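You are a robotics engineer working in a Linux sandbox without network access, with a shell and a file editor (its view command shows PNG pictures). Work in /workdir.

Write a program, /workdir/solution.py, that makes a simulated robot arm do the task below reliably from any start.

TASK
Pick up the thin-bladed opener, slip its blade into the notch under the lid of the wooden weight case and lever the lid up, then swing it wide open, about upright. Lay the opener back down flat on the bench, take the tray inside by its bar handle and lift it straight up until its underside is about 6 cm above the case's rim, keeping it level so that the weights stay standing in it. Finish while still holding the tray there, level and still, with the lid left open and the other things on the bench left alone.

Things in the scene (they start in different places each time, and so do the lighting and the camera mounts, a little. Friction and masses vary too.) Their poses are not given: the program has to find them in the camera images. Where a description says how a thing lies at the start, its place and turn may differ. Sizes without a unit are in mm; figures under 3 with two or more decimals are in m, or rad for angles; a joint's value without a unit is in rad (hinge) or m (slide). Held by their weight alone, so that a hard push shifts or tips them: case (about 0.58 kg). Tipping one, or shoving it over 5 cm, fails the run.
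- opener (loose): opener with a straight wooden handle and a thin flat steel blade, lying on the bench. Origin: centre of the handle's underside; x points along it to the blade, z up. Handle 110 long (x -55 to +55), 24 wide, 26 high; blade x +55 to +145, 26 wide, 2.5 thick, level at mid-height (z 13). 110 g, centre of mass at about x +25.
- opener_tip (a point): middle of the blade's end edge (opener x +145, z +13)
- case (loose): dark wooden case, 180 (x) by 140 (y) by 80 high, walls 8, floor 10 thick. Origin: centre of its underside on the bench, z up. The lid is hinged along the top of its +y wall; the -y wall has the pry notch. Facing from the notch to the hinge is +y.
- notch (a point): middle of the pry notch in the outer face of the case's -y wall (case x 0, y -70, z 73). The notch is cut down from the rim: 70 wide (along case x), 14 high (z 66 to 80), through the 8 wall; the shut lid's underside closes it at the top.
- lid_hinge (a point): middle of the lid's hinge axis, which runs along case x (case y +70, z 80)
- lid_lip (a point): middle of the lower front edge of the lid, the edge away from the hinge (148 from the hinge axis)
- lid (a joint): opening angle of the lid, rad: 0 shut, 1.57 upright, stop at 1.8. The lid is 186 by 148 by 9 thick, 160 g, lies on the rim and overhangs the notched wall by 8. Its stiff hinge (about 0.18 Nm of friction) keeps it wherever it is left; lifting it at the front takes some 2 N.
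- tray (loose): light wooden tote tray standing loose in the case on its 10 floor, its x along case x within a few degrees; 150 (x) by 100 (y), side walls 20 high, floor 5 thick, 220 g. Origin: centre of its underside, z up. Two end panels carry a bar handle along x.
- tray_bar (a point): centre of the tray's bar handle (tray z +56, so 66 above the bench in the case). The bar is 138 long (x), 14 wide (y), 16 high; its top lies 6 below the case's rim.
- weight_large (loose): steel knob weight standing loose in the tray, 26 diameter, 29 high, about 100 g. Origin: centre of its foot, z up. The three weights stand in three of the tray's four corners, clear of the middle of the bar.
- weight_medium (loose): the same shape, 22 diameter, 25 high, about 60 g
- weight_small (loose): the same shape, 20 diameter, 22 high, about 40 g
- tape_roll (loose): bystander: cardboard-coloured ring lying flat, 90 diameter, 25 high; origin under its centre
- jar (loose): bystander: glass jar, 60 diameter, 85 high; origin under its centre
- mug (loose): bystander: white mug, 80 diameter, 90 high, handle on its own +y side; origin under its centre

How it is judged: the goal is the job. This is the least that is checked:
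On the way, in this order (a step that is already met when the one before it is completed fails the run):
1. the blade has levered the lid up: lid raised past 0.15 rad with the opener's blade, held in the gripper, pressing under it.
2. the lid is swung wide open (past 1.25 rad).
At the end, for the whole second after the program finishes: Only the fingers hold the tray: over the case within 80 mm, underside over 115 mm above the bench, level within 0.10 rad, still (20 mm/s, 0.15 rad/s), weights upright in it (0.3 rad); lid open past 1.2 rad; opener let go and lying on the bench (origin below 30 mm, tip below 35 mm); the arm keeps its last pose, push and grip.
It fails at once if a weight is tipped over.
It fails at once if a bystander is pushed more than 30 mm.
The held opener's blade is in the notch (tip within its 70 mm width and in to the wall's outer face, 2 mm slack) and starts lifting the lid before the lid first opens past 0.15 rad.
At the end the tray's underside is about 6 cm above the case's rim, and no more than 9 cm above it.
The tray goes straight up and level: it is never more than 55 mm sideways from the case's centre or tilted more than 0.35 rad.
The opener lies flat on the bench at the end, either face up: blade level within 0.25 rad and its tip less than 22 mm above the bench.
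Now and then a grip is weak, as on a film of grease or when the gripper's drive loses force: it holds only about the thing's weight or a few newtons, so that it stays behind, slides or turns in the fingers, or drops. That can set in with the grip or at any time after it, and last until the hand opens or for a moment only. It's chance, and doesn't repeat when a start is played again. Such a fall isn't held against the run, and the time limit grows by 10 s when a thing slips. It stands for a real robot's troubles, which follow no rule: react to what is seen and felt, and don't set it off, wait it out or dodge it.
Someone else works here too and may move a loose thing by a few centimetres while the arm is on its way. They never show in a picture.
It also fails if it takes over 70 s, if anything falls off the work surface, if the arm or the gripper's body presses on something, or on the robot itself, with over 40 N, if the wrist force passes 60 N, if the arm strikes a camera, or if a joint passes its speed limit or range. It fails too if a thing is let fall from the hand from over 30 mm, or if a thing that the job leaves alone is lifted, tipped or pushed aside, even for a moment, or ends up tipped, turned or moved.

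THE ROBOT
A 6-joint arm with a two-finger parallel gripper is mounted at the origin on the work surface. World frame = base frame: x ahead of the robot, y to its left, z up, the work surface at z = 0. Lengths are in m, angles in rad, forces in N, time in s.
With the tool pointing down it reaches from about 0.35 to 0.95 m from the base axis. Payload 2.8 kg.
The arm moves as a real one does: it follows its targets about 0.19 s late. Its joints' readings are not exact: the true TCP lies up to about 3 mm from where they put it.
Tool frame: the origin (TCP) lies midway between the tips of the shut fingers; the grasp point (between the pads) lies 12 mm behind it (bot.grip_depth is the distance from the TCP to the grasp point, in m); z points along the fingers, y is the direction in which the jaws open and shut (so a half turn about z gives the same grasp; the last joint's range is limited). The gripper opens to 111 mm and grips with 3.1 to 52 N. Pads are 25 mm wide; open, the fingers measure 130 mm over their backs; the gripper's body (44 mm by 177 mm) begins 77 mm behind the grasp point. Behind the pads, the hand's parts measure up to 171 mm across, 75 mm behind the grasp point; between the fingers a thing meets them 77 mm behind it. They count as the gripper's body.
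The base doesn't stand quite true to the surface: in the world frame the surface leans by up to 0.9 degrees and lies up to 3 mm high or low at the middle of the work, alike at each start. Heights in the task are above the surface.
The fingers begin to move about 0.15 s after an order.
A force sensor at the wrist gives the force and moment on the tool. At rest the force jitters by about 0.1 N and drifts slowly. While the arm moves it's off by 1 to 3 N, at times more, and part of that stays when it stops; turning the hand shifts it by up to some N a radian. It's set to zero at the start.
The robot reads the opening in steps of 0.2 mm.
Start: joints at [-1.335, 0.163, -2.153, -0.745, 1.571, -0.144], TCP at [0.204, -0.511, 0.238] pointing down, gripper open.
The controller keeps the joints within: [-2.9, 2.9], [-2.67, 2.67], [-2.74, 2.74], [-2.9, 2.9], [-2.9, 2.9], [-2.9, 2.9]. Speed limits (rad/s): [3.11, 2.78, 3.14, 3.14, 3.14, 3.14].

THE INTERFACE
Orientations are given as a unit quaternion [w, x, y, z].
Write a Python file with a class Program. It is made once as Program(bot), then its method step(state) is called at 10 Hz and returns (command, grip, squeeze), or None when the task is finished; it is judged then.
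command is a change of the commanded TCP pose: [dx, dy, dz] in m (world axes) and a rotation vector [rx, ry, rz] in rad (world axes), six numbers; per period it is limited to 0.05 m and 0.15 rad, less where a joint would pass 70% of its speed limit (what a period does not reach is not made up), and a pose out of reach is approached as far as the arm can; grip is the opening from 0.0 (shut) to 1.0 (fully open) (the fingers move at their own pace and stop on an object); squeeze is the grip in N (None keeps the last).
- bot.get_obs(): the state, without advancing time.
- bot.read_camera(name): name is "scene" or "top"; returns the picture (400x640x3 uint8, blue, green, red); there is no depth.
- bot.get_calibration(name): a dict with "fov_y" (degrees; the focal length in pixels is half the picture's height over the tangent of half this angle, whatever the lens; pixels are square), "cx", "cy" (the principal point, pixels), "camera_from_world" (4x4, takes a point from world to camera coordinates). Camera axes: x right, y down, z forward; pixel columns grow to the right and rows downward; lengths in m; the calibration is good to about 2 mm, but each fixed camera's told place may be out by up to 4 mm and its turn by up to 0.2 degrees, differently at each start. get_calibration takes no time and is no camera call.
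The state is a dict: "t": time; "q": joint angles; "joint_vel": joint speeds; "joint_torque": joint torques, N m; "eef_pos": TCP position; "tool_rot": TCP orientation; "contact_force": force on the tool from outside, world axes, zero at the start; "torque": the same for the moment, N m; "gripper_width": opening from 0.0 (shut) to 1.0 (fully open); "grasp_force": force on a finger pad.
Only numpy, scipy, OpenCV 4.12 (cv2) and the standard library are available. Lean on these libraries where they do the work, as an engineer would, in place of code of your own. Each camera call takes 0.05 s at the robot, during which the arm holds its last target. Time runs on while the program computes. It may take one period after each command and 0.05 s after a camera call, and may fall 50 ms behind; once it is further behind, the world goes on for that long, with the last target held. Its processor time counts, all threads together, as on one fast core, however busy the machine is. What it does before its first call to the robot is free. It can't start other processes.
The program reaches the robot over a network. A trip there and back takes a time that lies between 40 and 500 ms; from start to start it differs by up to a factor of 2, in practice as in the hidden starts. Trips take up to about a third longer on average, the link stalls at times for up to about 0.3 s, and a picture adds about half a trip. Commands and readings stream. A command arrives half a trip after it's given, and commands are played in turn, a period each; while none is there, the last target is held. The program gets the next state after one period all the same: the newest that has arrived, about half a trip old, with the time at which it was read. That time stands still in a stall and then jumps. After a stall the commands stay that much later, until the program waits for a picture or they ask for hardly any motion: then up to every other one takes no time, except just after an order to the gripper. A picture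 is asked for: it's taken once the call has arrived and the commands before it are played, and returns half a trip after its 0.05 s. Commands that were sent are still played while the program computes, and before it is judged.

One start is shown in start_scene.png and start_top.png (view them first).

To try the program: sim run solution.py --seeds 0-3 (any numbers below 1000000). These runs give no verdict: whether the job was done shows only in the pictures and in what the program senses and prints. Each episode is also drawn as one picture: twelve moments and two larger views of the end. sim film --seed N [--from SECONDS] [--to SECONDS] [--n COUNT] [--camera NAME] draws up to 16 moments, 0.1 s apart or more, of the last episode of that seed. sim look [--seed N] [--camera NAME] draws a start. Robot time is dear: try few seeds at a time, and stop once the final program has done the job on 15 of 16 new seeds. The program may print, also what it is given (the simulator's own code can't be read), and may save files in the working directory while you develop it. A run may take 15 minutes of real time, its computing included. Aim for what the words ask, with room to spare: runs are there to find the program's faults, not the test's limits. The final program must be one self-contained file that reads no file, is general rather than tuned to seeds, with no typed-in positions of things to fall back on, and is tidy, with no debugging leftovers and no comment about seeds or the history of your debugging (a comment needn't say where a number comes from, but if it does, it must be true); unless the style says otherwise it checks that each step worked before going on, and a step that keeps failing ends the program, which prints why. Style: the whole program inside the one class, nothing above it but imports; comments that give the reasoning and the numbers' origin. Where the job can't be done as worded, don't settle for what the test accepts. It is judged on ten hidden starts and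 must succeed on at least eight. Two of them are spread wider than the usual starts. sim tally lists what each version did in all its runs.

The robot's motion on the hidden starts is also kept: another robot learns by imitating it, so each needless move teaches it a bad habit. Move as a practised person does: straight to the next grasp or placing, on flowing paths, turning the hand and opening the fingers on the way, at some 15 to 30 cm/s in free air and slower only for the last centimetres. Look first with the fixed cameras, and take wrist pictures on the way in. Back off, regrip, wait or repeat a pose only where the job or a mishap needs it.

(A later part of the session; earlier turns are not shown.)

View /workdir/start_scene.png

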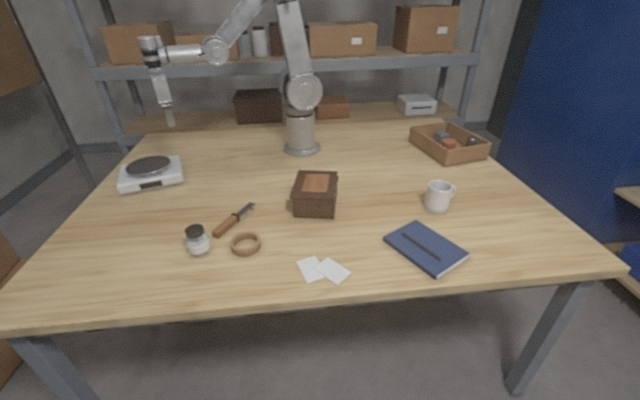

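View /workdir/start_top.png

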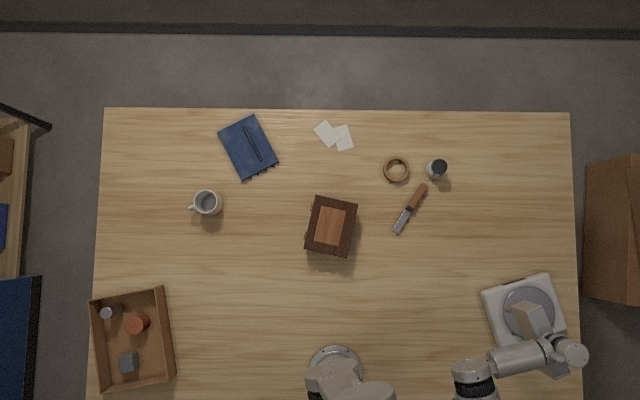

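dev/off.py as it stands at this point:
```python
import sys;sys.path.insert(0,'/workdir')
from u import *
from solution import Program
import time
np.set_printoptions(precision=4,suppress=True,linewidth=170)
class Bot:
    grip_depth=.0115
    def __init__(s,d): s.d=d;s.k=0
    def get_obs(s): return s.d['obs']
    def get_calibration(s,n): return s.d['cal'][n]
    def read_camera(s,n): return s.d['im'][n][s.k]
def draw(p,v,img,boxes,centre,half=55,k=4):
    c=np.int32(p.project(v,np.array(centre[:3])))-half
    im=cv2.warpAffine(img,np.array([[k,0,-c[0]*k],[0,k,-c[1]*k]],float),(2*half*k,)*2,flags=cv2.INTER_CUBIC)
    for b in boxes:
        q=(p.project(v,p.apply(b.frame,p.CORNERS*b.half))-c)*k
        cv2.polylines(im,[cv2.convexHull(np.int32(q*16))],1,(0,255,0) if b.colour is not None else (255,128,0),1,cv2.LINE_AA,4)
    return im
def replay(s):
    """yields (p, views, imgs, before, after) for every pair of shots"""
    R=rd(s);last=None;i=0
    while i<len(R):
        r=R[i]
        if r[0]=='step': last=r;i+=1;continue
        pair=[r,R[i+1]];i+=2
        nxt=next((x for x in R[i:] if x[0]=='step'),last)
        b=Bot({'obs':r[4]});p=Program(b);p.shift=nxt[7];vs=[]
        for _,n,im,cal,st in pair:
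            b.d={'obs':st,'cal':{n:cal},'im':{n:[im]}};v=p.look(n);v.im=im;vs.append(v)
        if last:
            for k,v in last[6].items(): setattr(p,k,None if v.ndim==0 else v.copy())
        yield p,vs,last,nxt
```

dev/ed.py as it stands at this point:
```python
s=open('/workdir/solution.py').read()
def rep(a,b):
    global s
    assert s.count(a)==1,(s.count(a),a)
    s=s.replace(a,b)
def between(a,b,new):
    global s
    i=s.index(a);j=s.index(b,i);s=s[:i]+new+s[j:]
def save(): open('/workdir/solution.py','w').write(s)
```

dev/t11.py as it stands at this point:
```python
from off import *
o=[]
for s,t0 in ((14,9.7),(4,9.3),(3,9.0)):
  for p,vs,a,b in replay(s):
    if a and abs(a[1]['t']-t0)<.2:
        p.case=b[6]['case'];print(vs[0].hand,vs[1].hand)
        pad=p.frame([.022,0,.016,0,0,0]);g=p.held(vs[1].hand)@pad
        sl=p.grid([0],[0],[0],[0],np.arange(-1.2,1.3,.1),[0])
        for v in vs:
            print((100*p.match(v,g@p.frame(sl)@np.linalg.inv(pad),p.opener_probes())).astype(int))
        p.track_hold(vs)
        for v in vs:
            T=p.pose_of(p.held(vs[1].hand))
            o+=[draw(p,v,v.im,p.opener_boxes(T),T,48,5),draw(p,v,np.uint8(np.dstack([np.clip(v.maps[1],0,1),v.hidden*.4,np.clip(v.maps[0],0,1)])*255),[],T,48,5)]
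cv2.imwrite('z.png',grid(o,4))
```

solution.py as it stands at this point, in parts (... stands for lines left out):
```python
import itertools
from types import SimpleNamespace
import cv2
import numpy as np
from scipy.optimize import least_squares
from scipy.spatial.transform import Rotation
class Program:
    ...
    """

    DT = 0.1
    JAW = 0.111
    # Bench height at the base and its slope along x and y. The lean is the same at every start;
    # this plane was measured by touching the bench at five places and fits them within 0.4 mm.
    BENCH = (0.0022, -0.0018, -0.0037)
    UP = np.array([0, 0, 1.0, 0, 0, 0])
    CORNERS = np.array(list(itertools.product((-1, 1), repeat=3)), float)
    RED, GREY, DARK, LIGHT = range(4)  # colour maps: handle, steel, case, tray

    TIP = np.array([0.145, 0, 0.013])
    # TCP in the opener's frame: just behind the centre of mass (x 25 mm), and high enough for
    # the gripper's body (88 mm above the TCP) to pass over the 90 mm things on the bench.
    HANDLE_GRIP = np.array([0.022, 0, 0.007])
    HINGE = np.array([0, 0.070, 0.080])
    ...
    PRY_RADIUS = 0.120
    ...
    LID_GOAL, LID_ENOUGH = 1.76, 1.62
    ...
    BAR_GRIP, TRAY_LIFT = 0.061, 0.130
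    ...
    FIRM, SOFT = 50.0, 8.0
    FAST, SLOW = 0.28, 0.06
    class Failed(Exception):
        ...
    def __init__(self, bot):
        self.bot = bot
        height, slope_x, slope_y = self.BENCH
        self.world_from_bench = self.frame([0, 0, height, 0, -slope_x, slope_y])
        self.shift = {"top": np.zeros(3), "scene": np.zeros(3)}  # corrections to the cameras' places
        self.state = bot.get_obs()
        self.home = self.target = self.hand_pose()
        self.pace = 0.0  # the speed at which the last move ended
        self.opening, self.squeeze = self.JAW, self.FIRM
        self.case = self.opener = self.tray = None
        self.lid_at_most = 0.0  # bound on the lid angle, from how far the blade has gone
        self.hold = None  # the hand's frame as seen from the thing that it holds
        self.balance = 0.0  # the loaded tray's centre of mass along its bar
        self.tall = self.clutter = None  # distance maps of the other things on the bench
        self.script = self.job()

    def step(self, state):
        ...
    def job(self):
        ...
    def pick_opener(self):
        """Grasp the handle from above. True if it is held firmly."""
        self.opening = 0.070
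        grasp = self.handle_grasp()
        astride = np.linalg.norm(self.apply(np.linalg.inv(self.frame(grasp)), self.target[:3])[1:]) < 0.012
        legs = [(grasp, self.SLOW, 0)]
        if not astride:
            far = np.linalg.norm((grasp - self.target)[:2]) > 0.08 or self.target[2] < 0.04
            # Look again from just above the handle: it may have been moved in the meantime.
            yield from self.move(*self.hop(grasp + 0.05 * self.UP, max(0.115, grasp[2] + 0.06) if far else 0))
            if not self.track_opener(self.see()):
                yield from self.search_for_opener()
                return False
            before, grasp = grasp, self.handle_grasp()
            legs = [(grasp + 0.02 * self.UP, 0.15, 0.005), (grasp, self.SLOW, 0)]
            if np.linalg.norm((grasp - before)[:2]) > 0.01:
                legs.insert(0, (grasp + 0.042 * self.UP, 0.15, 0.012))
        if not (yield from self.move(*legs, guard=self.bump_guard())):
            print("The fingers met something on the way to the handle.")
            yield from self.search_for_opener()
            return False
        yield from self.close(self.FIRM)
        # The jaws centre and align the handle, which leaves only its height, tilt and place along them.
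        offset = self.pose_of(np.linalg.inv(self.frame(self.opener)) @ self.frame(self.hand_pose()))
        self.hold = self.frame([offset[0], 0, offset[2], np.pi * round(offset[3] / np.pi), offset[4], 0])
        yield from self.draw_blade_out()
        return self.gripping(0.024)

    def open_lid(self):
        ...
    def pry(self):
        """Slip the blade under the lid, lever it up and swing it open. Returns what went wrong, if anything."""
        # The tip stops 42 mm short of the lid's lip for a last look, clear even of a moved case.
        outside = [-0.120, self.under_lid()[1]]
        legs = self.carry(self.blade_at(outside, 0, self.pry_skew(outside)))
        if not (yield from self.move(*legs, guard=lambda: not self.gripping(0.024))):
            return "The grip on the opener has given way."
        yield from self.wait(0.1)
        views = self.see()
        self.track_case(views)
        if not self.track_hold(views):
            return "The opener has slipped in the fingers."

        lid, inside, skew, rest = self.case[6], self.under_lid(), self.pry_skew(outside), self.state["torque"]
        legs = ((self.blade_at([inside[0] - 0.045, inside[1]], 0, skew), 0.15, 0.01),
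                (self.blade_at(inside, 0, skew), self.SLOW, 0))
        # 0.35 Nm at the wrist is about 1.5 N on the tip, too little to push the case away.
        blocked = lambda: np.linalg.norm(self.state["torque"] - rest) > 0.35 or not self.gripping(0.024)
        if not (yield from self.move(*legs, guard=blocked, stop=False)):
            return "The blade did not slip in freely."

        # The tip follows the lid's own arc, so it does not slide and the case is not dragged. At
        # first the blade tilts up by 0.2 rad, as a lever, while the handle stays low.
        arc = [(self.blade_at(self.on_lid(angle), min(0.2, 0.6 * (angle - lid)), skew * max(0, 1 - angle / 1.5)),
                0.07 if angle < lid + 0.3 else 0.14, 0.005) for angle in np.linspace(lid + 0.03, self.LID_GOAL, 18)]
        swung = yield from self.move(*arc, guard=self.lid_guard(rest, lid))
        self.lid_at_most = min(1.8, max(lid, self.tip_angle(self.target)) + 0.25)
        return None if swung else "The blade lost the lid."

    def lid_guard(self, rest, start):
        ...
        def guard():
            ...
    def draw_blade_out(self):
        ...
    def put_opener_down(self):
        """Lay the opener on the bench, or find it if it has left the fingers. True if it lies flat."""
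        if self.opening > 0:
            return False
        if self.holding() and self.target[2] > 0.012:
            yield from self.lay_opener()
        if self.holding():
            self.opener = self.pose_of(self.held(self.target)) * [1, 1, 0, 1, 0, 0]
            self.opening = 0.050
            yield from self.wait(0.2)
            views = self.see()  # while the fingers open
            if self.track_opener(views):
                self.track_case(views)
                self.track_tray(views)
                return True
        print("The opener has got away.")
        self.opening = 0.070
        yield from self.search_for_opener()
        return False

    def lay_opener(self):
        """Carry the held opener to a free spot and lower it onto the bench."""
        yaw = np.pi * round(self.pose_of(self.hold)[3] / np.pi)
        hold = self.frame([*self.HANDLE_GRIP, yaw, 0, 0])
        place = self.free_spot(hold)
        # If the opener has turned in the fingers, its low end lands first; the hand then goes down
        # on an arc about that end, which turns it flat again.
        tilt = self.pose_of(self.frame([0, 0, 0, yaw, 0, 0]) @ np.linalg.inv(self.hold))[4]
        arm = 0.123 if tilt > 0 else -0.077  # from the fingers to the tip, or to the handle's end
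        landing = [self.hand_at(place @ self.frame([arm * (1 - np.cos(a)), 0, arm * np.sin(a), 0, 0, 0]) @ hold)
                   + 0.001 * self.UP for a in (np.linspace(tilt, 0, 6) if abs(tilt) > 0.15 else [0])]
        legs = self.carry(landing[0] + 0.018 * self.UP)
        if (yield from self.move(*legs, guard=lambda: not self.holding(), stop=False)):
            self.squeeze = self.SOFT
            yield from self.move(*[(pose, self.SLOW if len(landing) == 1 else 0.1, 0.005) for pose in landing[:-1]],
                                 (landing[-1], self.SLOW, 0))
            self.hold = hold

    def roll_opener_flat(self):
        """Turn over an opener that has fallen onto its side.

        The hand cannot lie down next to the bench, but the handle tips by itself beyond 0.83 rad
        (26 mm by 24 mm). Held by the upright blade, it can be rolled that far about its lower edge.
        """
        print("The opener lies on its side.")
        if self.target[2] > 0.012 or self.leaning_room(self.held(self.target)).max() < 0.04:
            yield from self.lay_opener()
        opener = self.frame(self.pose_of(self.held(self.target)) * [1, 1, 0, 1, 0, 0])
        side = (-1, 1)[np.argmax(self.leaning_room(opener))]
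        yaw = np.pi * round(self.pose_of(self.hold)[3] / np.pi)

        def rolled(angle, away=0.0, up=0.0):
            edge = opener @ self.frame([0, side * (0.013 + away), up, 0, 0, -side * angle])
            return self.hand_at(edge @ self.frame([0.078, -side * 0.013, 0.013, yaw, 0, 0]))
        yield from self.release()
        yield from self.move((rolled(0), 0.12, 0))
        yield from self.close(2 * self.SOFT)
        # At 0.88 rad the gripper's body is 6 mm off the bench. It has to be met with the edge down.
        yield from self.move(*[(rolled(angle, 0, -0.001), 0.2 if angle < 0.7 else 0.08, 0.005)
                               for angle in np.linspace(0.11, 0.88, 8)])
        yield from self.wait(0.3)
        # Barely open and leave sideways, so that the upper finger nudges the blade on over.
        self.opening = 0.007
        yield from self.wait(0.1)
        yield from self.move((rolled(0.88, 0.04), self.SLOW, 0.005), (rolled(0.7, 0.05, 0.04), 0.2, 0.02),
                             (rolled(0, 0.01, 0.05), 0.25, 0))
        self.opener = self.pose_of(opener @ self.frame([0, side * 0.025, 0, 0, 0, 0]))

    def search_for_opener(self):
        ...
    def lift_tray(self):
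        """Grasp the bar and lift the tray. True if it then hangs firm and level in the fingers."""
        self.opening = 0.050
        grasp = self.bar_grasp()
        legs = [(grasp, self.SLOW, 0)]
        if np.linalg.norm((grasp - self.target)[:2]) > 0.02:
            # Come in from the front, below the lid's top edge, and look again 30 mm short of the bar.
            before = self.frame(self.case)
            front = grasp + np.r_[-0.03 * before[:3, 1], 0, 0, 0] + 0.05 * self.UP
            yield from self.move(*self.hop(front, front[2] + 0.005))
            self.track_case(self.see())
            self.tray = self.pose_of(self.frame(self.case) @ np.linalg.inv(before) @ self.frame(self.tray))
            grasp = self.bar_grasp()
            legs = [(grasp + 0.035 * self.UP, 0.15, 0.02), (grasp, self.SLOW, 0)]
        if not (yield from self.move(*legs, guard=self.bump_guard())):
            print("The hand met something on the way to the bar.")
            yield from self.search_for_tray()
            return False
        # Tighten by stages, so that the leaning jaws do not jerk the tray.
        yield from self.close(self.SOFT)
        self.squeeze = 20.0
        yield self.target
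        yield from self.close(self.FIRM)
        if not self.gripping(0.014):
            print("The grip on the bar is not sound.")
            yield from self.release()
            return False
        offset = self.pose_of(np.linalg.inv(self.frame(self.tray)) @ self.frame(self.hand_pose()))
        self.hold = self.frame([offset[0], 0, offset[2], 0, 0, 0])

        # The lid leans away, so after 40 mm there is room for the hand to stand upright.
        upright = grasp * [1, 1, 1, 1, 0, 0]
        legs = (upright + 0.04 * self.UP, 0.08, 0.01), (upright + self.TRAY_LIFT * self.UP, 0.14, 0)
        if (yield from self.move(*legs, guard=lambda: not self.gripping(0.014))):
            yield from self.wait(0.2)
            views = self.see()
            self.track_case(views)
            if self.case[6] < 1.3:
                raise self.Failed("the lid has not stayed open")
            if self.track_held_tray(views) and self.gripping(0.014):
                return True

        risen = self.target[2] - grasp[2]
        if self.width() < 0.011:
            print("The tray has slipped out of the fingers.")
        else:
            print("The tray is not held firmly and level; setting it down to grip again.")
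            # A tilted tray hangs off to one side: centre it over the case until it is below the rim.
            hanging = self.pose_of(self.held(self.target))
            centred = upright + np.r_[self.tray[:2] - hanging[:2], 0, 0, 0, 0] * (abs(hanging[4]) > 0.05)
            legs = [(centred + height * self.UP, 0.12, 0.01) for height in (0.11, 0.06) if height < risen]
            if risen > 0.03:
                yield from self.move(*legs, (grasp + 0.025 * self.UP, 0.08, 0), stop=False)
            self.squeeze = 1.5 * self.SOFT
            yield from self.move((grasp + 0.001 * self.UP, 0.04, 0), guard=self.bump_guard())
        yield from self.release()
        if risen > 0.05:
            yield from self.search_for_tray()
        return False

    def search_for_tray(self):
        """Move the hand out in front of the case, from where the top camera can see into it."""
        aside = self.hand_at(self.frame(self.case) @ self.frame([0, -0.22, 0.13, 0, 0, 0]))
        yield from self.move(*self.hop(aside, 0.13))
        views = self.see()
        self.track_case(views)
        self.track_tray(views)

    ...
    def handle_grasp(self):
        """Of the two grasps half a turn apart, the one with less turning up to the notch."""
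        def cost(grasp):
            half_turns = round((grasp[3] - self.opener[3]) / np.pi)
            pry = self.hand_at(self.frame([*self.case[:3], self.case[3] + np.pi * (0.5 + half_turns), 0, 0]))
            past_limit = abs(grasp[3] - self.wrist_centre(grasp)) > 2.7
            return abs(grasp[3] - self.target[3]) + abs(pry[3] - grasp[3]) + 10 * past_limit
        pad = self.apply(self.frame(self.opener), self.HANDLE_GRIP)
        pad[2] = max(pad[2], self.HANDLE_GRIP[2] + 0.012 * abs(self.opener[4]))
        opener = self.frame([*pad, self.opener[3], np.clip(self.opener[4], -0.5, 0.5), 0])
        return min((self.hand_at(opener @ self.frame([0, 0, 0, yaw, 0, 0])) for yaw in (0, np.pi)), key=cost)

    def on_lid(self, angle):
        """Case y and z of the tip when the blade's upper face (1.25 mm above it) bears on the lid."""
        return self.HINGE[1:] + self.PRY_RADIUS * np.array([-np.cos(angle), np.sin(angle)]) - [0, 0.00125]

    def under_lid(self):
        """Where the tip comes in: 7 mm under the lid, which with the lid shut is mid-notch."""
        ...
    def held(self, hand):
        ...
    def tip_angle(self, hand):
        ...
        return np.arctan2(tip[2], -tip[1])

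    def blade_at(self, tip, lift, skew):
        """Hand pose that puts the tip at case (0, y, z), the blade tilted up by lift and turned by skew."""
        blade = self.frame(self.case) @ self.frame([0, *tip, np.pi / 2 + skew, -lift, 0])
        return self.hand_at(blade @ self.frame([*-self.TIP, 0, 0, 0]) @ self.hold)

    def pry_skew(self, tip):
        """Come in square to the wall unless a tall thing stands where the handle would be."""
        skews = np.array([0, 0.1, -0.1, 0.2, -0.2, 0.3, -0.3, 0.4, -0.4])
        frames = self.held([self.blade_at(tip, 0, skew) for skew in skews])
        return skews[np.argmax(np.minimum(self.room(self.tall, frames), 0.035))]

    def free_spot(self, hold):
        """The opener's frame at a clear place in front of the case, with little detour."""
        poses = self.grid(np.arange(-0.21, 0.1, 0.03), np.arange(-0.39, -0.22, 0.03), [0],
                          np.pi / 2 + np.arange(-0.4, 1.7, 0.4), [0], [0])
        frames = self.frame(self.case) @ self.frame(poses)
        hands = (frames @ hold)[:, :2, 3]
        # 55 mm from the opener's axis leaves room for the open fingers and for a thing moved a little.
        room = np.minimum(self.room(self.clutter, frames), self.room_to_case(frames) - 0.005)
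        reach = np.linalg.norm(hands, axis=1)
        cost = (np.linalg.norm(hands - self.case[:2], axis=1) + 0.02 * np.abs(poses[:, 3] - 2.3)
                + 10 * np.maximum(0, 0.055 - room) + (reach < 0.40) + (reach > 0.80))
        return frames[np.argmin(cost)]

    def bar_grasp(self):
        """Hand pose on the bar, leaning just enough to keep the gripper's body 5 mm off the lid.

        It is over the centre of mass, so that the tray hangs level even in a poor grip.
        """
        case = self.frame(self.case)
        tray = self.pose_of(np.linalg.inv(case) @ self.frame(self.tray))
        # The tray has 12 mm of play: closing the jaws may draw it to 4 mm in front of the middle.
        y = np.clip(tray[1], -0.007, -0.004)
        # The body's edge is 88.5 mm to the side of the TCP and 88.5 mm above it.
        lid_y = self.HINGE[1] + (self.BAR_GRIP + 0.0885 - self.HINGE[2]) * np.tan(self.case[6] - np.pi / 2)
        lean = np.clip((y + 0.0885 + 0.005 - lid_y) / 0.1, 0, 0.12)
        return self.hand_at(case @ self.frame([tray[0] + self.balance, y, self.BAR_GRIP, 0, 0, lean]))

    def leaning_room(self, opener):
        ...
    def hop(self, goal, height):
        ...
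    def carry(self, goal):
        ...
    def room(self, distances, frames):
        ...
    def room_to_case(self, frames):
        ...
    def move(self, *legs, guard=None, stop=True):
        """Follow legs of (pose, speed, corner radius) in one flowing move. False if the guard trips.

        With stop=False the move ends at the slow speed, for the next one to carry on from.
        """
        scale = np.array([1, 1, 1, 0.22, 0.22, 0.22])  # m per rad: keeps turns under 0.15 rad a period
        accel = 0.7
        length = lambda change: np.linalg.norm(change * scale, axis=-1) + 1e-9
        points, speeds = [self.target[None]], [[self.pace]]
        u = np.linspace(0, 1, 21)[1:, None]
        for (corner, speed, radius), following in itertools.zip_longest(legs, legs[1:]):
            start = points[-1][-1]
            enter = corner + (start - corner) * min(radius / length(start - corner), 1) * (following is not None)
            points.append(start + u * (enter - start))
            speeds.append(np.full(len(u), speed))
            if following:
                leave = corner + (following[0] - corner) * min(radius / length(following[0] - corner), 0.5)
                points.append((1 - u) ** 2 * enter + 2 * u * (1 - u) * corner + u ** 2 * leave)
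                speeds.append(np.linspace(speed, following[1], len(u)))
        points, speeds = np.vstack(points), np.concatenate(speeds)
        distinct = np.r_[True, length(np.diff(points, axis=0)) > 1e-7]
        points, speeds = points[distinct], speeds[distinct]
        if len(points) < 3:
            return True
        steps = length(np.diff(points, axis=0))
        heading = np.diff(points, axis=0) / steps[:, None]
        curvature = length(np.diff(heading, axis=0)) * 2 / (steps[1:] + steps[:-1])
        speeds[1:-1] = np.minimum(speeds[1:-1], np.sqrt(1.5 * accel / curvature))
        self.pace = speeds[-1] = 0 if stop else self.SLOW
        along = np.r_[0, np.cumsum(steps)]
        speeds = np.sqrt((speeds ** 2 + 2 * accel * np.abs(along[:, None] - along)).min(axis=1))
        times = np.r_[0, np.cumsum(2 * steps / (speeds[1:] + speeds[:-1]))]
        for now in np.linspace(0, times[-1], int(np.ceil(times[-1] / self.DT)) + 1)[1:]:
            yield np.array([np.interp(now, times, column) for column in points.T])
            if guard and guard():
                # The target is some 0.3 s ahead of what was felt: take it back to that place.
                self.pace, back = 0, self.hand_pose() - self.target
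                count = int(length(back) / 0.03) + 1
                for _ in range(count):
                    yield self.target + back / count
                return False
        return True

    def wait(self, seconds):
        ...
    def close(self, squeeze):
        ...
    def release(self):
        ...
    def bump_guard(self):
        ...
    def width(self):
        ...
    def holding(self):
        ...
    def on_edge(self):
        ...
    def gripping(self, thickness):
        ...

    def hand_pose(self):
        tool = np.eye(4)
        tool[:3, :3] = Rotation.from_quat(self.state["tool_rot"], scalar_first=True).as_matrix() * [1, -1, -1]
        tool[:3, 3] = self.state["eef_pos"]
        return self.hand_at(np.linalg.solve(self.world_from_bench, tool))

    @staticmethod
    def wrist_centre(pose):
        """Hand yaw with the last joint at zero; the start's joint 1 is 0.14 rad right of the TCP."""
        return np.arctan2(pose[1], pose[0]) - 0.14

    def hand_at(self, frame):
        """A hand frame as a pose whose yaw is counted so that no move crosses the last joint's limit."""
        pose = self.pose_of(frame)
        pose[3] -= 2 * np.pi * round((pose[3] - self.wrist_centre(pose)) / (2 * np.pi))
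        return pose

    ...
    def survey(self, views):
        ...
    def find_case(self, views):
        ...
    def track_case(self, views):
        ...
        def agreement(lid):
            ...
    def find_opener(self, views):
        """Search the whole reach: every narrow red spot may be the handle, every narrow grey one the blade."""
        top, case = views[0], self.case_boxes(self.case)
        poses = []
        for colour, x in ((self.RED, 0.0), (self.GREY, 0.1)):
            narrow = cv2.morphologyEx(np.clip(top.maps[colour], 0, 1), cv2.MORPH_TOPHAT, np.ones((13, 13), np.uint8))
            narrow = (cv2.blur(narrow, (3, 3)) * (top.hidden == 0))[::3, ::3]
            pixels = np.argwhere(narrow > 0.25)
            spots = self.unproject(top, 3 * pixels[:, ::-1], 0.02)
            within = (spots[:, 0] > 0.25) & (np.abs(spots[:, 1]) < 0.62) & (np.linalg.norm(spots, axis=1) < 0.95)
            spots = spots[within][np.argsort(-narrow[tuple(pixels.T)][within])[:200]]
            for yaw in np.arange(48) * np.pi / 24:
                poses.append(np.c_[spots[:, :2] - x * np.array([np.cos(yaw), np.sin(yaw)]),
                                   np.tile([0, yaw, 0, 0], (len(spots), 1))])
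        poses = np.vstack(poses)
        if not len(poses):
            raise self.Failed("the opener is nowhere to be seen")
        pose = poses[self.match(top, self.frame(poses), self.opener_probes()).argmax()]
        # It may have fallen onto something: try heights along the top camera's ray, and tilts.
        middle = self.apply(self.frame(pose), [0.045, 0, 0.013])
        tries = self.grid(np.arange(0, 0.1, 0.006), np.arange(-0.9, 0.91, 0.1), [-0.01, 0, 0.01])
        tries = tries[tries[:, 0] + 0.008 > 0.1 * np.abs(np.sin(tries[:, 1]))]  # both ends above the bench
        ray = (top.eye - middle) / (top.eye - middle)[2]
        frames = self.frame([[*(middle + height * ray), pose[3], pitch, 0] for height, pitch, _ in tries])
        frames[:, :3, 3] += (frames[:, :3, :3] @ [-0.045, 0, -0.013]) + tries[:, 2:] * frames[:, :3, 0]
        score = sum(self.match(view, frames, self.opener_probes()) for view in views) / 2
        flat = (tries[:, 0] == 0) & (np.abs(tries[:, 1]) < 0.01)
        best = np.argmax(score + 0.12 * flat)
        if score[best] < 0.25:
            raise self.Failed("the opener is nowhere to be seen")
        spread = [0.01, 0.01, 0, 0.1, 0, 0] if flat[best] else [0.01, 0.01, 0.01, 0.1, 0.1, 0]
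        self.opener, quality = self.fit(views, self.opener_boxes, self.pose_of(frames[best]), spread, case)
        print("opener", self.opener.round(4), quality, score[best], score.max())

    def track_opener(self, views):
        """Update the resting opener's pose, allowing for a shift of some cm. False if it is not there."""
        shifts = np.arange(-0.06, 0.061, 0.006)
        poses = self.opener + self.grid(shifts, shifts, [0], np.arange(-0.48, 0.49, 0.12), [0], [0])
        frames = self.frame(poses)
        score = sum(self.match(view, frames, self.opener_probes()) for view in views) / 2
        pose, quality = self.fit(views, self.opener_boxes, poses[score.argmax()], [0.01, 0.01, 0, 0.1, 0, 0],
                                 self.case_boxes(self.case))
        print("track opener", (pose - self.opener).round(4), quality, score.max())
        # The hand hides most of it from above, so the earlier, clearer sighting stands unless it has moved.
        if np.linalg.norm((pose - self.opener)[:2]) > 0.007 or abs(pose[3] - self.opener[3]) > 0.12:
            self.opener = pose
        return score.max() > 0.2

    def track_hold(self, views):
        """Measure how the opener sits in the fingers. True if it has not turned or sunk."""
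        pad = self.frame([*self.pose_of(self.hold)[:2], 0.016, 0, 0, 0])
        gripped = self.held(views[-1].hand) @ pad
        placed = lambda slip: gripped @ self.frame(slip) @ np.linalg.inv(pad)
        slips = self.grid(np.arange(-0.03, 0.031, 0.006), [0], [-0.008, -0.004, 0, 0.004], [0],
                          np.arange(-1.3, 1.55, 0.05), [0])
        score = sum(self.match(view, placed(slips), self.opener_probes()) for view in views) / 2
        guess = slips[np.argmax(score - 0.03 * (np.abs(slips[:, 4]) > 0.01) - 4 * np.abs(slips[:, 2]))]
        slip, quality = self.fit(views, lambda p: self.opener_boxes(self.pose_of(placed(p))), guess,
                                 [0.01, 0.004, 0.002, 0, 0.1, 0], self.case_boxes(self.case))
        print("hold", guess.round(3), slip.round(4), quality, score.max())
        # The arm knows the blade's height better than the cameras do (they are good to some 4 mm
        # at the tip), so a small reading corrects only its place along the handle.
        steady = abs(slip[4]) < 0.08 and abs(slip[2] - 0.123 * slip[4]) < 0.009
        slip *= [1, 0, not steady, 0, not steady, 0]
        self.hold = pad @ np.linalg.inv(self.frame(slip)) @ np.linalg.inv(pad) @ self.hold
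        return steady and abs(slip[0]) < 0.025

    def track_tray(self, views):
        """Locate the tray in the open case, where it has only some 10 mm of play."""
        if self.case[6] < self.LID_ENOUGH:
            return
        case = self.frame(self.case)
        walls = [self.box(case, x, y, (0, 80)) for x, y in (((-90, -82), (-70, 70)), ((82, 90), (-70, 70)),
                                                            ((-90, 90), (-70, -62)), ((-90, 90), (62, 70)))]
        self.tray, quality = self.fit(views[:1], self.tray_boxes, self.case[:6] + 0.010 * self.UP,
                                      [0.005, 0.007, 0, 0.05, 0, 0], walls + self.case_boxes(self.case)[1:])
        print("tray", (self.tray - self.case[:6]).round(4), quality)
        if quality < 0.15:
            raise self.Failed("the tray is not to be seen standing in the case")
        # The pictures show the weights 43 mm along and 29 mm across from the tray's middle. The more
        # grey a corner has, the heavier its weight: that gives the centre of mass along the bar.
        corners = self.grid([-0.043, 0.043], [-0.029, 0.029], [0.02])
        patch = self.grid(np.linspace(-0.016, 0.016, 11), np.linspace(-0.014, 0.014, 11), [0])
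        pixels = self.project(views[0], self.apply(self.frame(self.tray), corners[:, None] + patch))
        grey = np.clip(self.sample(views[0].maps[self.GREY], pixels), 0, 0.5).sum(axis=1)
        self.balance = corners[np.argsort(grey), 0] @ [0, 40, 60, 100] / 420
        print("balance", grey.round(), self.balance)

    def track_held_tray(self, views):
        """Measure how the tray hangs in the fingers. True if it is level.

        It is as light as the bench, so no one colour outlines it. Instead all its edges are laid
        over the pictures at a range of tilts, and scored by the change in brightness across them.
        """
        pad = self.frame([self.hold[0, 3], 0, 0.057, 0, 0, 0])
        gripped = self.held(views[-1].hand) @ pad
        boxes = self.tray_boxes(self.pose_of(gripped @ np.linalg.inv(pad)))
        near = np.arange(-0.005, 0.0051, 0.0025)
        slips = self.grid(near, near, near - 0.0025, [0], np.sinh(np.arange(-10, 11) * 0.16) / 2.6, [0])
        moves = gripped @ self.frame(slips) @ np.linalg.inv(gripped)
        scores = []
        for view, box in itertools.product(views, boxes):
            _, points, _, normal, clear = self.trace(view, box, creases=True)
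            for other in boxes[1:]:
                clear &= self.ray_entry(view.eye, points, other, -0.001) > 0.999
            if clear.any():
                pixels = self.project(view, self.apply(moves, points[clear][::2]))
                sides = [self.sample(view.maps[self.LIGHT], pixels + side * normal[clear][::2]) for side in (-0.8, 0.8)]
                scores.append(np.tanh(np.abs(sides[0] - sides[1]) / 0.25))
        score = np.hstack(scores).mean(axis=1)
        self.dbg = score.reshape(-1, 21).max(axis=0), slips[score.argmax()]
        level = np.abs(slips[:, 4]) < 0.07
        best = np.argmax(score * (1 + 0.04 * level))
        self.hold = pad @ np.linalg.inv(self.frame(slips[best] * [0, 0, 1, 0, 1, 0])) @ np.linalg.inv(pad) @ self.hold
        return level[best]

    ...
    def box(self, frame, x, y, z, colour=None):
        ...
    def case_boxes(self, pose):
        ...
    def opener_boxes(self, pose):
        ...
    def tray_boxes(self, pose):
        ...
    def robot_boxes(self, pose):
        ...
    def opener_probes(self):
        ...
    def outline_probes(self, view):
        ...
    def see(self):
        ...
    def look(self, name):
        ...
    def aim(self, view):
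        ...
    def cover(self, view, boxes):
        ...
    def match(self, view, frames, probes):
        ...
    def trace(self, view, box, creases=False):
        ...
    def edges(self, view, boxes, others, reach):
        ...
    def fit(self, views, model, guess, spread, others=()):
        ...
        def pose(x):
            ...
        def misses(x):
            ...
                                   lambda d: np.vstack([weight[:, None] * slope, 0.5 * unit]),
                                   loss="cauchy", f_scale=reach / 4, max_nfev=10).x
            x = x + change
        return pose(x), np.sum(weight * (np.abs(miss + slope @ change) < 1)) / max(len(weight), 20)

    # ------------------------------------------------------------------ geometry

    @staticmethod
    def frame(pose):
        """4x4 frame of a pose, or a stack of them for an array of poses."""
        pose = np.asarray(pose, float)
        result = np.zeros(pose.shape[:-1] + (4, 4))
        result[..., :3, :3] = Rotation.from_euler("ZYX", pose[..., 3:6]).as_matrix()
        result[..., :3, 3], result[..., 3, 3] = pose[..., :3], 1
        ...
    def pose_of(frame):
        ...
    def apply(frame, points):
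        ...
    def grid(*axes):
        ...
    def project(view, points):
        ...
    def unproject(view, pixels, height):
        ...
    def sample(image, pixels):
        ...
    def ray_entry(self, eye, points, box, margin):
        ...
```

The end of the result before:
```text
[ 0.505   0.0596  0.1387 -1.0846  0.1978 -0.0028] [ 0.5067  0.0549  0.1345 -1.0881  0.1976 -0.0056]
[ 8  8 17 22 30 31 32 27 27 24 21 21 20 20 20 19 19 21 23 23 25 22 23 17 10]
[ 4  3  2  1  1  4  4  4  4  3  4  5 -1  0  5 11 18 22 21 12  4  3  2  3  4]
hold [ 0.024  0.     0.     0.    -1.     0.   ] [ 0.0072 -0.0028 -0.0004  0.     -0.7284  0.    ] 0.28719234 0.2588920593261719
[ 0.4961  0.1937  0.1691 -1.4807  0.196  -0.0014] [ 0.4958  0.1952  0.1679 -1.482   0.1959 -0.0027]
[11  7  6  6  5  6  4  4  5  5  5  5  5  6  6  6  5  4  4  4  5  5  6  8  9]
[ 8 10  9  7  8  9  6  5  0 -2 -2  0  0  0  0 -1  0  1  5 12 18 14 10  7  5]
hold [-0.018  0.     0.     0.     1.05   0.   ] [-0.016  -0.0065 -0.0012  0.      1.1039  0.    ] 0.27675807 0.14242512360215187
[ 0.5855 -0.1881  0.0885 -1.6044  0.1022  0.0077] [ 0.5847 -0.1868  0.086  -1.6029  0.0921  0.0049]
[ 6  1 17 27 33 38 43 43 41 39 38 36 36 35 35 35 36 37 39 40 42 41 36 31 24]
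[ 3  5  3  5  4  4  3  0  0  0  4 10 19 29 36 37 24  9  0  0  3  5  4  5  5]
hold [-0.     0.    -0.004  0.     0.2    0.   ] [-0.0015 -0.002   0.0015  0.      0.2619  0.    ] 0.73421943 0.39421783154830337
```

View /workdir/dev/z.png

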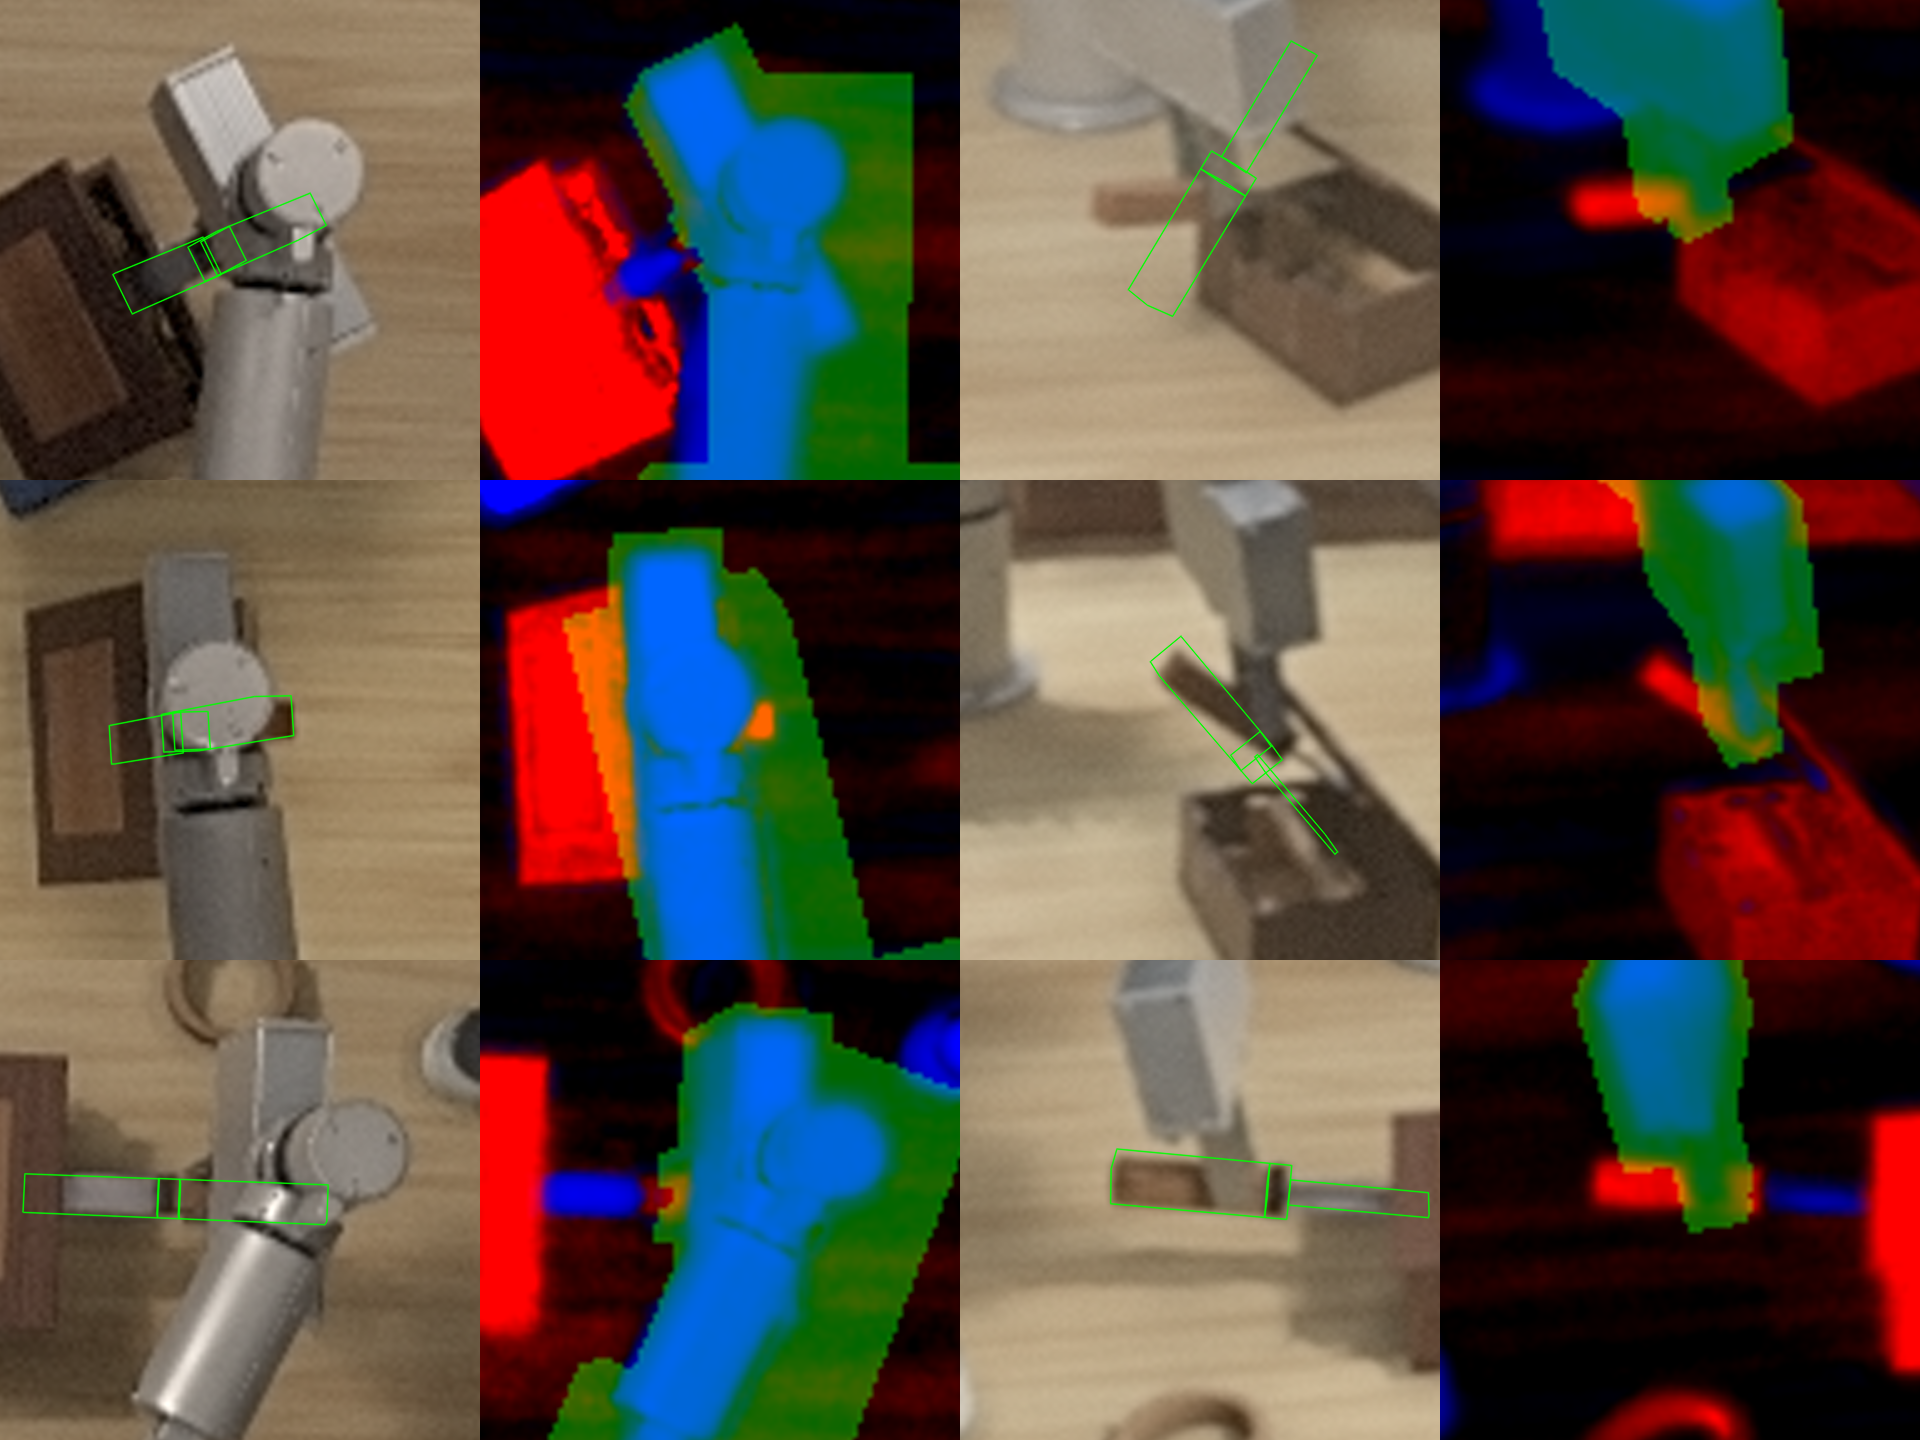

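```bash
cd /workdir/dev; cat > kin.py <<'E'
from off import *
from scipy.optimize import least_squares
from scipy.spatial.transform import Rotation as Ro
S=[r[1] for s in (0,4,5,9,10,12,14) for r in rd(s) if r[0]=='step'][::5]
q=np.array([s['q'] for s in S]);P=np.array([s['eef_pos'] for s in S]);Z=Ro.from_quat([s['tool_rot'] for s in S],scalar_first=True).as_matrix()[:,:,2]
print(q.min(0),q.max(0))
for sg in [(a,b) for a in(1,-1) for b in (1,-1)]:
    def feats(q):
        a=q[:,1];b=a+sg[0]*q[:,2];c=b+sg[1]*q[:,3];return np.c_[np.ones(len(q)),np.sin(a),np.cos(a),np.sin(b),np.cos(b),np.sin(c),np.cos(c)]
    r=P[:,0]*np.cos(q[:,0])+P[:,1]*np.sin(q[:,0]);zr=Z[:,0]*np.cos(q[:,0])+Z[:,1]*np.sin(q[:,0])
    A=np.linalg.lstsq(np.c_[feats(q),zr],r);B=np.linalg.lstsq(np.c_[feats(q),Z[:,2]],P[:,2]);print(sg,A[0],B[0],A[1],B[1])
rr=np.hypot(*P[:,:2].T);print(rr.min(),q[rr.argmin()],P[rr.argmin()])
log,_=pickle.load(open('touch4739.pkl','rb'));s=min((s for s,p in log),key=lambda s:np.hypot(*s['eef_pos'][:2])+abs(s['eef_pos'][2]-.07));print(s['q'],s['eef_pos'])
D=[]
for s in (3,4,5,8,9,10,11,12,14):
    for p,vs,a,b in replay(s):
        if a:D.append(np.linalg.norm((vs[1].hand-a[2])[:3])*1000)
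print(np.sort(D).round(1)[::-1][:30])
E
python3 kin.py
```

```text
[-1.3354 -0.0172 -2.54   -1.685   1.562  -0.794 ] [ 0.2917  0.8298 -1.9213 -0.674   2.2857  1.7199]
(1, 1) [ 0.1614 -0.0477  0.5534  0.0561  0.3684  0.0001 -0.0503  0.2573] [ 0.1647 -0.753   0.1807 -0.3714  0.3603  0.1681  0.0911  0.0301] [0.0013] [0.0045]
(1, -1) [ 0.1487 -0.0867  0.6065  0.0001  0.3346  0.0516 -0.0009  0.2349] [ 0.3455 -0.8346 -0.0328 -0.1715  0.1082  0.0437  0.1722  0.0746] [0.0021] [0.0092]
(-1, 1) [-0.      0.4161 -0.      0.3506 -0.      0.2192 -0.      0.2319] [ 0.2974 -0.      0.4161 -0.      0.3506 -0.      0.2192  0.2319] [0.] [0.]
(-1, -1) [ 0.2373  0.4159  0.0018  0.4669  0.0773 -0.0561  0.0455  0.199 ] [ 0.2224 -0.001   0.4128  0.3081  0.4738 -0.1248  0.121   0.1603] [0.0007] [0.0018]
0.4299616164452879 [-0.7171 -0.0032 -2.5156 -0.9298  1.5973  0.9346] [ 0.3737 -0.2127  0.1957]
[-0.6007  0.6263 -2.7388 -1.8009  1.5715 -0.5997] [ 0.364  -0.1533  0.0623]
[7.7 7.1 5.7 5.1 5.1 5.  4.8 4.4 4.1 3.9 3.9 3.8 3.8 3.8 3.6 3.6 3.6 3.5 3.5 3.5 3.4 3.4 3.3 3.3 3.3 3.1 3.1 2.9 2.8 2.8]
```

```bash
cd /workdir/dev; python3 - <<'E'
from ed import *
import re
# reach
between("    @staticmethod\n    def wrist_centre","    def hand_at",'''    def wrist_centre(self, pose):
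        """Hand yaw with the last joint at zero."""
        return np.arctan2(pose[1], pose[0]) - np.arcsin(self.ARM_OFFSET / np.hypot(pose[0], pose[1]))

    def elbow_room(self, poses):
        """How far the hand poses are from folding the elbow to its limit, in m; negative past it.

        Link sizes are fitted to logged joint readings: joint 5 is 232 mm above the TCP, joint 4 is
        219 mm behind that, and it can come within 166 mm of the shoulder, which is 297 mm up.
        """
        up = self.frame(poses)[:, :3, 2]
        wrist = np.asarray(poses)[:, :3] + 0.232 * up
        radius = np.linalg.norm(wrist[:, :2], axis=1)
        lean = np.arcsin(np.sum(up[:, :2] * wrist[:, :2], axis=1) / radius)
        out = np.sqrt(radius ** 2 - self.ARM_OFFSET ** 2) - 0.219 * np.cos(lean)
        return np.hypot(out, wrist[:, 2] + 0.219 * np.sin(lean) - 0.297) - 0.168

''')
rep("    UP = np.array","    ARM_OFFSET = 0.079  # the arm's plane passes this far from the base axis (from the start pose)\n    UP = np.array")
rep('''        distinct = np.r_[True''','''        # Go round what is too close to the base: the controller would lose that part of the move.
        for _ in range(3):
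            short = np.maximum(0, -self.elbow_room(points[1:]))[:, None]
            points[1:, :2] *= 1 + short / np.linalg.norm(points[1:, :2], axis=1, keepdims=True)
        distinct = np.r_[True''')
between("    def pry_skew","    def free_spot",'''    def pry_poses(self, skew):
        """Hand poses in front of the case, with the tip under the lid, and along the lid's swing."""
        lid, inside = self.case[6], self.under_lid()
        # The tip first stops 42 mm short of the lid's lip for a last look, clear even of a moved case.
        poses = [self.blade_at([-0.120, inside[1]], 0, skew), self.blade_at(inside, 0, skew)]
        # It then follows the lid's own arc, so it does not slide and the case is not dragged. At
        # first the blade tilts up by 0.2 rad, as a lever, while the handle stays low.
        for angle in np.linspace(lid + 0.03, self.LID_GOAL, 18):
            poses.append(self.blade_at(self.on_lid(angle), min(0.2, 0.6 * (angle - lid)),
                                       skew * np.clip(1.7 - angle, 0, 1)))
        return np.array(poses)

    def plan_pry(self):
        """Come in square to the wall, unless a tall thing or the elbow's limit is in the handle's way.

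        At a skew of 0.5 rad the blade still has 9 mm to spare in the notch.
        """
        best = None
        for skew in (0, 0.15, -0.15, 0.3, -0.3, 0.4, -0.4, 0.5, -0.5):
            poses = self.pry_poses(skew)
            spare = min(self.room(self.tall, self.held(poses[:2])).min() - 0.03, self.elbow_room(poses).min())
            if best is None or spare > best[0]:
                best = spare, poses
            if spare > 0.005:
                break
        return best[1]

''')
between("        # The tip stops 42 mm","        if not (yield from self.move(*legs, guard=lambda: not self.gripping(0.024)))","        legs = self.carry(self.plan_pry()[0])\n")
between("        lid, inside, skew, rest","        # 0.35 Nm",'''        self.measure_camera_error(views[0])
        outside, inside, *arc = self.plan_pry()
        lid, rest = self.case[6], self.state["torque"]
        legs = (outside + 0.35 * (inside - outside), 0.15, 0.01), (inside, self.SLOW if lid < 0.3 else 0.12, 0)
''')
between("        # The tip follows the lid's own arc","        self.lid_at_most = min",'''        legs = [(pose, 0.07 if count < 3 else 0.14, 0.005) for count, pose in enumerate(arc)]
        swung = yield from self.move(*legs, guard=self.lid_guard(rest, lid))
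''')
rep("(reach < 0.40)","(reach < 0.41)")
# camera error
rep("    def track_tray(",'''    def measure_camera_error(self, top):
        """The held opener is centred in the jaws, so any sideways offset in the picture is the camera's."""
        opener = self.held(top.hand)
        model = lambda offset: self.opener_boxes(self.pose_of(opener @ self.frame(offset)))
        self.camera_error = opener[:3, 1] * self.fit([top], model, np.zeros(6), [0.01, 0.01, 0, 0, 0, 0])[0][1]

    def track_tray(''')
rep("        self.balance = 0.0","        self.camera_error = np.zeros(3)  # where the top camera sees a thing, less where the arm finds it\n        self.balance = 0.0")
rep("self.frame([tray[0] + self.balance, y,","self.frame([x, y,")
rep("        # The tray has 12 mm of play","        x = tray[0] + self.balance - self.camera_error @ case[:3, 0]\n        # The tray has 12 mm of play")
between("        # The pictures show the weights","    def track_held_tray",'''        # The pictures show the weights about 45 mm along and 29 mm across from the tray's middle. The
        # more grey a corner has, the heavier its weight: that gives the centre of mass along the bar.
        corners = self.grid([-0.045, 0.045], [-0.029, 0.029], [0.02])
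        patches = corners[:, None] + self.grid(np.linspace(-0.018, 0.018, 13), np.linspace(-0.014, 0.014, 11), [0])
        pixels = self.project(views[0], self.apply(self.frame(self.tray), patches))
        grey = np.clip(self.sample(views[0].maps[self.GREY], pixels), 1e-6, 0.5)
        places = np.average(patches[..., 0], weights=grey, axis=1)
        self.balance = places[np.argsort(grey.sum(axis=1))] @ [0, 40, 60, 100] / 420

''')
# hold
between("        score = sum(self.match(view, placed(slips)","        slip, quality =",'''        # A tilt shows from the side; from above it looks like a blade partly hidden by the lid.
        score = sum(share * self.match(view, placed(slips), self.opener_probes()) for share, view in zip((0.15, 1), views))
        guess = slips[np.argmax(score - np.abs(slips) @ [1, 0, 5, 0, 0, 0] - 0.03 * (np.abs(slips[:, 4]) > 0.01))]
''')
# landings
between("        legs = self.carry(landing[0] + 0.018","    def roll_opener_flat",'''        low = landing[-1] + 0.005 * self.UP
        legs = [*self.carry(landing[0] + 0.022 * self.UP), *[(pose, 0.1, 0.005) for pose in landing[:-1]], (low, self.SLOW, 0)]
        if (yield from self.move(*legs, guard=lambda: not self.holding(), stop=False)):
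            # Soften only now: should it slip out, the fingers are already down on both sides of it.
            self.squeeze = self.SOFT
            yield from self.move((landing[-1], self.SLOW, 0))
            self.hold = hold

''')
between("            if risen > 0.03:\n","        yield from self.release()\n        if risen > 0.05",'''            if risen > 0.012:
                legs += [(grasp + 0.009 * self.UP, 0.07, 0)]
                yield from self.move(*legs, guard=lambda: self.width() < 0.011)
            if self.width() >= 0.011:
                self.squeeze = self.SOFT
                yield from self.move((grasp + 0.001 * self.UP, 0.04, 0), guard=self.bump_guard())
''')
rep('''            self.opening = 0.050
            yield from self.wait(0.2)''','''            upright = abs(self.width() - 0.024) < 0.001
            self.opening = 0.050
            yield from self.wait(0.2)''')
rep("                self.track_tray(views)\n                return True","                self.track_tray(views)\n                return upright")
s=s.replace("upright = abs(self.width() - 0.024) < 0.001","flat = abs(self.width() - 0.024) < 0.001").replace("return upright","return flat")
rep('''        self.opening = 0.070
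        grasp = self.handle_grasp()
''','''        grasp = self.handle_grasp()
        self.opening = self.handle_opening()
''')
rep("            before, grasp = grasp, self.handle_grasp()\n","            before, grasp, self.opening = grasp, self.handle_grasp(), self.handle_opening()\n")
rep("    def on_lid(",'''    def handle_opening(self):
        """23 mm to spare on either side of the handle; less if the 10 mm fingers would meet the case."""
        pad = self.apply(np.linalg.inv(self.frame(self.case)) @ self.frame(self.opener), self.HANDLE_GRIP)
        gap = np.linalg.norm(np.maximum(np.abs(pad[:2]) - [0.093, 0.078], 0))
        return np.clip(2 * (gap - 0.013), 0.038, 0.070)

    def on_lid(''')
rep('''        return min((self.hand_at(opener @ self.frame([0, 0, 0, yaw, 0, 0])) for yaw in (0, np.pi)), key=cost)
''','''        grasp = min((self.hand_at(opener @ self.frame([0, 0, 0, yaw, 0, 0])) for yaw in (0, np.pi)), key=cost)
        if self.elbow_room([grasp])[0] < -0.01:
            raise self.Failed("the opener lies too close to the base to be reached")
        return grasp
''')
# debugging output
s=re.sub(r'\n *print\("(case|opener|track opener|hold|tray|balance)",.*','',s)
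s=re.sub(r'\n *self\.dbg = .*','',s)
rep("self.opener, quality = self.fit(views, self.opener_boxes, self.pose_of(frames[best]), spread, case)","self.opener, _ = self.fit(views, self.opener_boxes, self.pose_of(frames[best]), spread, case)")
rep("""pose, quality = self.fit(views, self.opener_boxes, poses[score.argmax()], [0.01, 0.01, 0, 0.1, 0, 0],
                                 self""","""pose, _ = self.fit(views, self.opener_boxes, poses[score.argmax()], [0.01, 0.01, 0, 0.1, 0, 0],
                           self""")
rep("""slip, quality = self.fit(views, lambda p: self.opener_boxes(self.pose_of(placed(p))), guess,
                                 [""","""slip, _ = self.fit(views, lambda p: self.opener_boxes(self.pose_of(placed(p))), guess,
                           [""")
save()
E
cat >> tail.py <<'E'
    def fit(s, views, model, guess, spread, others=()):
        import sys
        r = _Base.fit(s, views, model, guess, spread, others); n = sys._getframe(1).f_code.co_name
        if n == 'track_hold': print('hold', (r[0][[0, 2, 4]] * 1000).round(), 'q%.2f' % r[1])
        return r
E
python3 t11.py >/dev/null; cat > t12.py <<'E'
from off import *
import io,contextlib
f=Program.fit
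def fit(s,*a):
    r=f(s,*a)
    if sys._getframe(1).f_code.co_name=='track_hold': print((r[0][[0,2,4]]*1000).round(),end=' ')
    return r
Program.fit=fit
for s in (3,4,5,8,9,10,11,12,14):
    print('\n',s,end=' ')
    for p,vs,a,b in replay(s):
        if a and 'open_lid' in a[4]: p.case=b[6]['case'];p.track_hold(vs)
print()
p=Program(Bot(load(2)));p.survey(p.see());p.hold=p.frame([*p.HANDLE_GRIP,np.pi,0,0])
print(p.elbow_room([[.364,-.1533,.0613,0,0,0]]))
for r in (.41,.44,.47,.52):
  for rel in (-.9,-.7,-.5,-.3):
    p.case=np.array([r*np.cos(.25),r*np.sin(.25),0,.25+rel,0,0,0]);t=time.process_time();P=p.plan_pry()
    print(r,rel,'skew %.2f'%(P[0,3]+np.pi/2-p.case[3]),(p.elbow_room(P[[0,1,5,8,12,19]])*1000).round(),round(time.process_time()-t,3))
E
python3 t12.py
```

```text

 3 [ 2.  1. 10.] 
Traceback (most recent call last):
  File "/workdir/dev/t11.py", line 11, in <module>
    p.track_hold(vs)
    ~~~~~~~~~~~~^^^^
  File "/workdir/solution.py", line 716, in track_hold
    print("hold", guess.round(3), slip.round(4), quality, score.max())
                                                 ^^^^^^^
NameError: name 'quality' is not defined
Traceback (most recent call last):
  File "/workdir/dev/t12.py", line 12, in <module>
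    if a and 'open_lid' in a[4]: p.case=b[6]['case'];p.track_hold(vs)
                                                     ~~~~~~~~~~~~^^^^
  File "/workdir/solution.py", line 716, in track_hold
    print("hold", guess.round(3), slip.round(4), quality, score.max())
                                                 ^^^^^^^
NameError: name 'quality' is not defined
```

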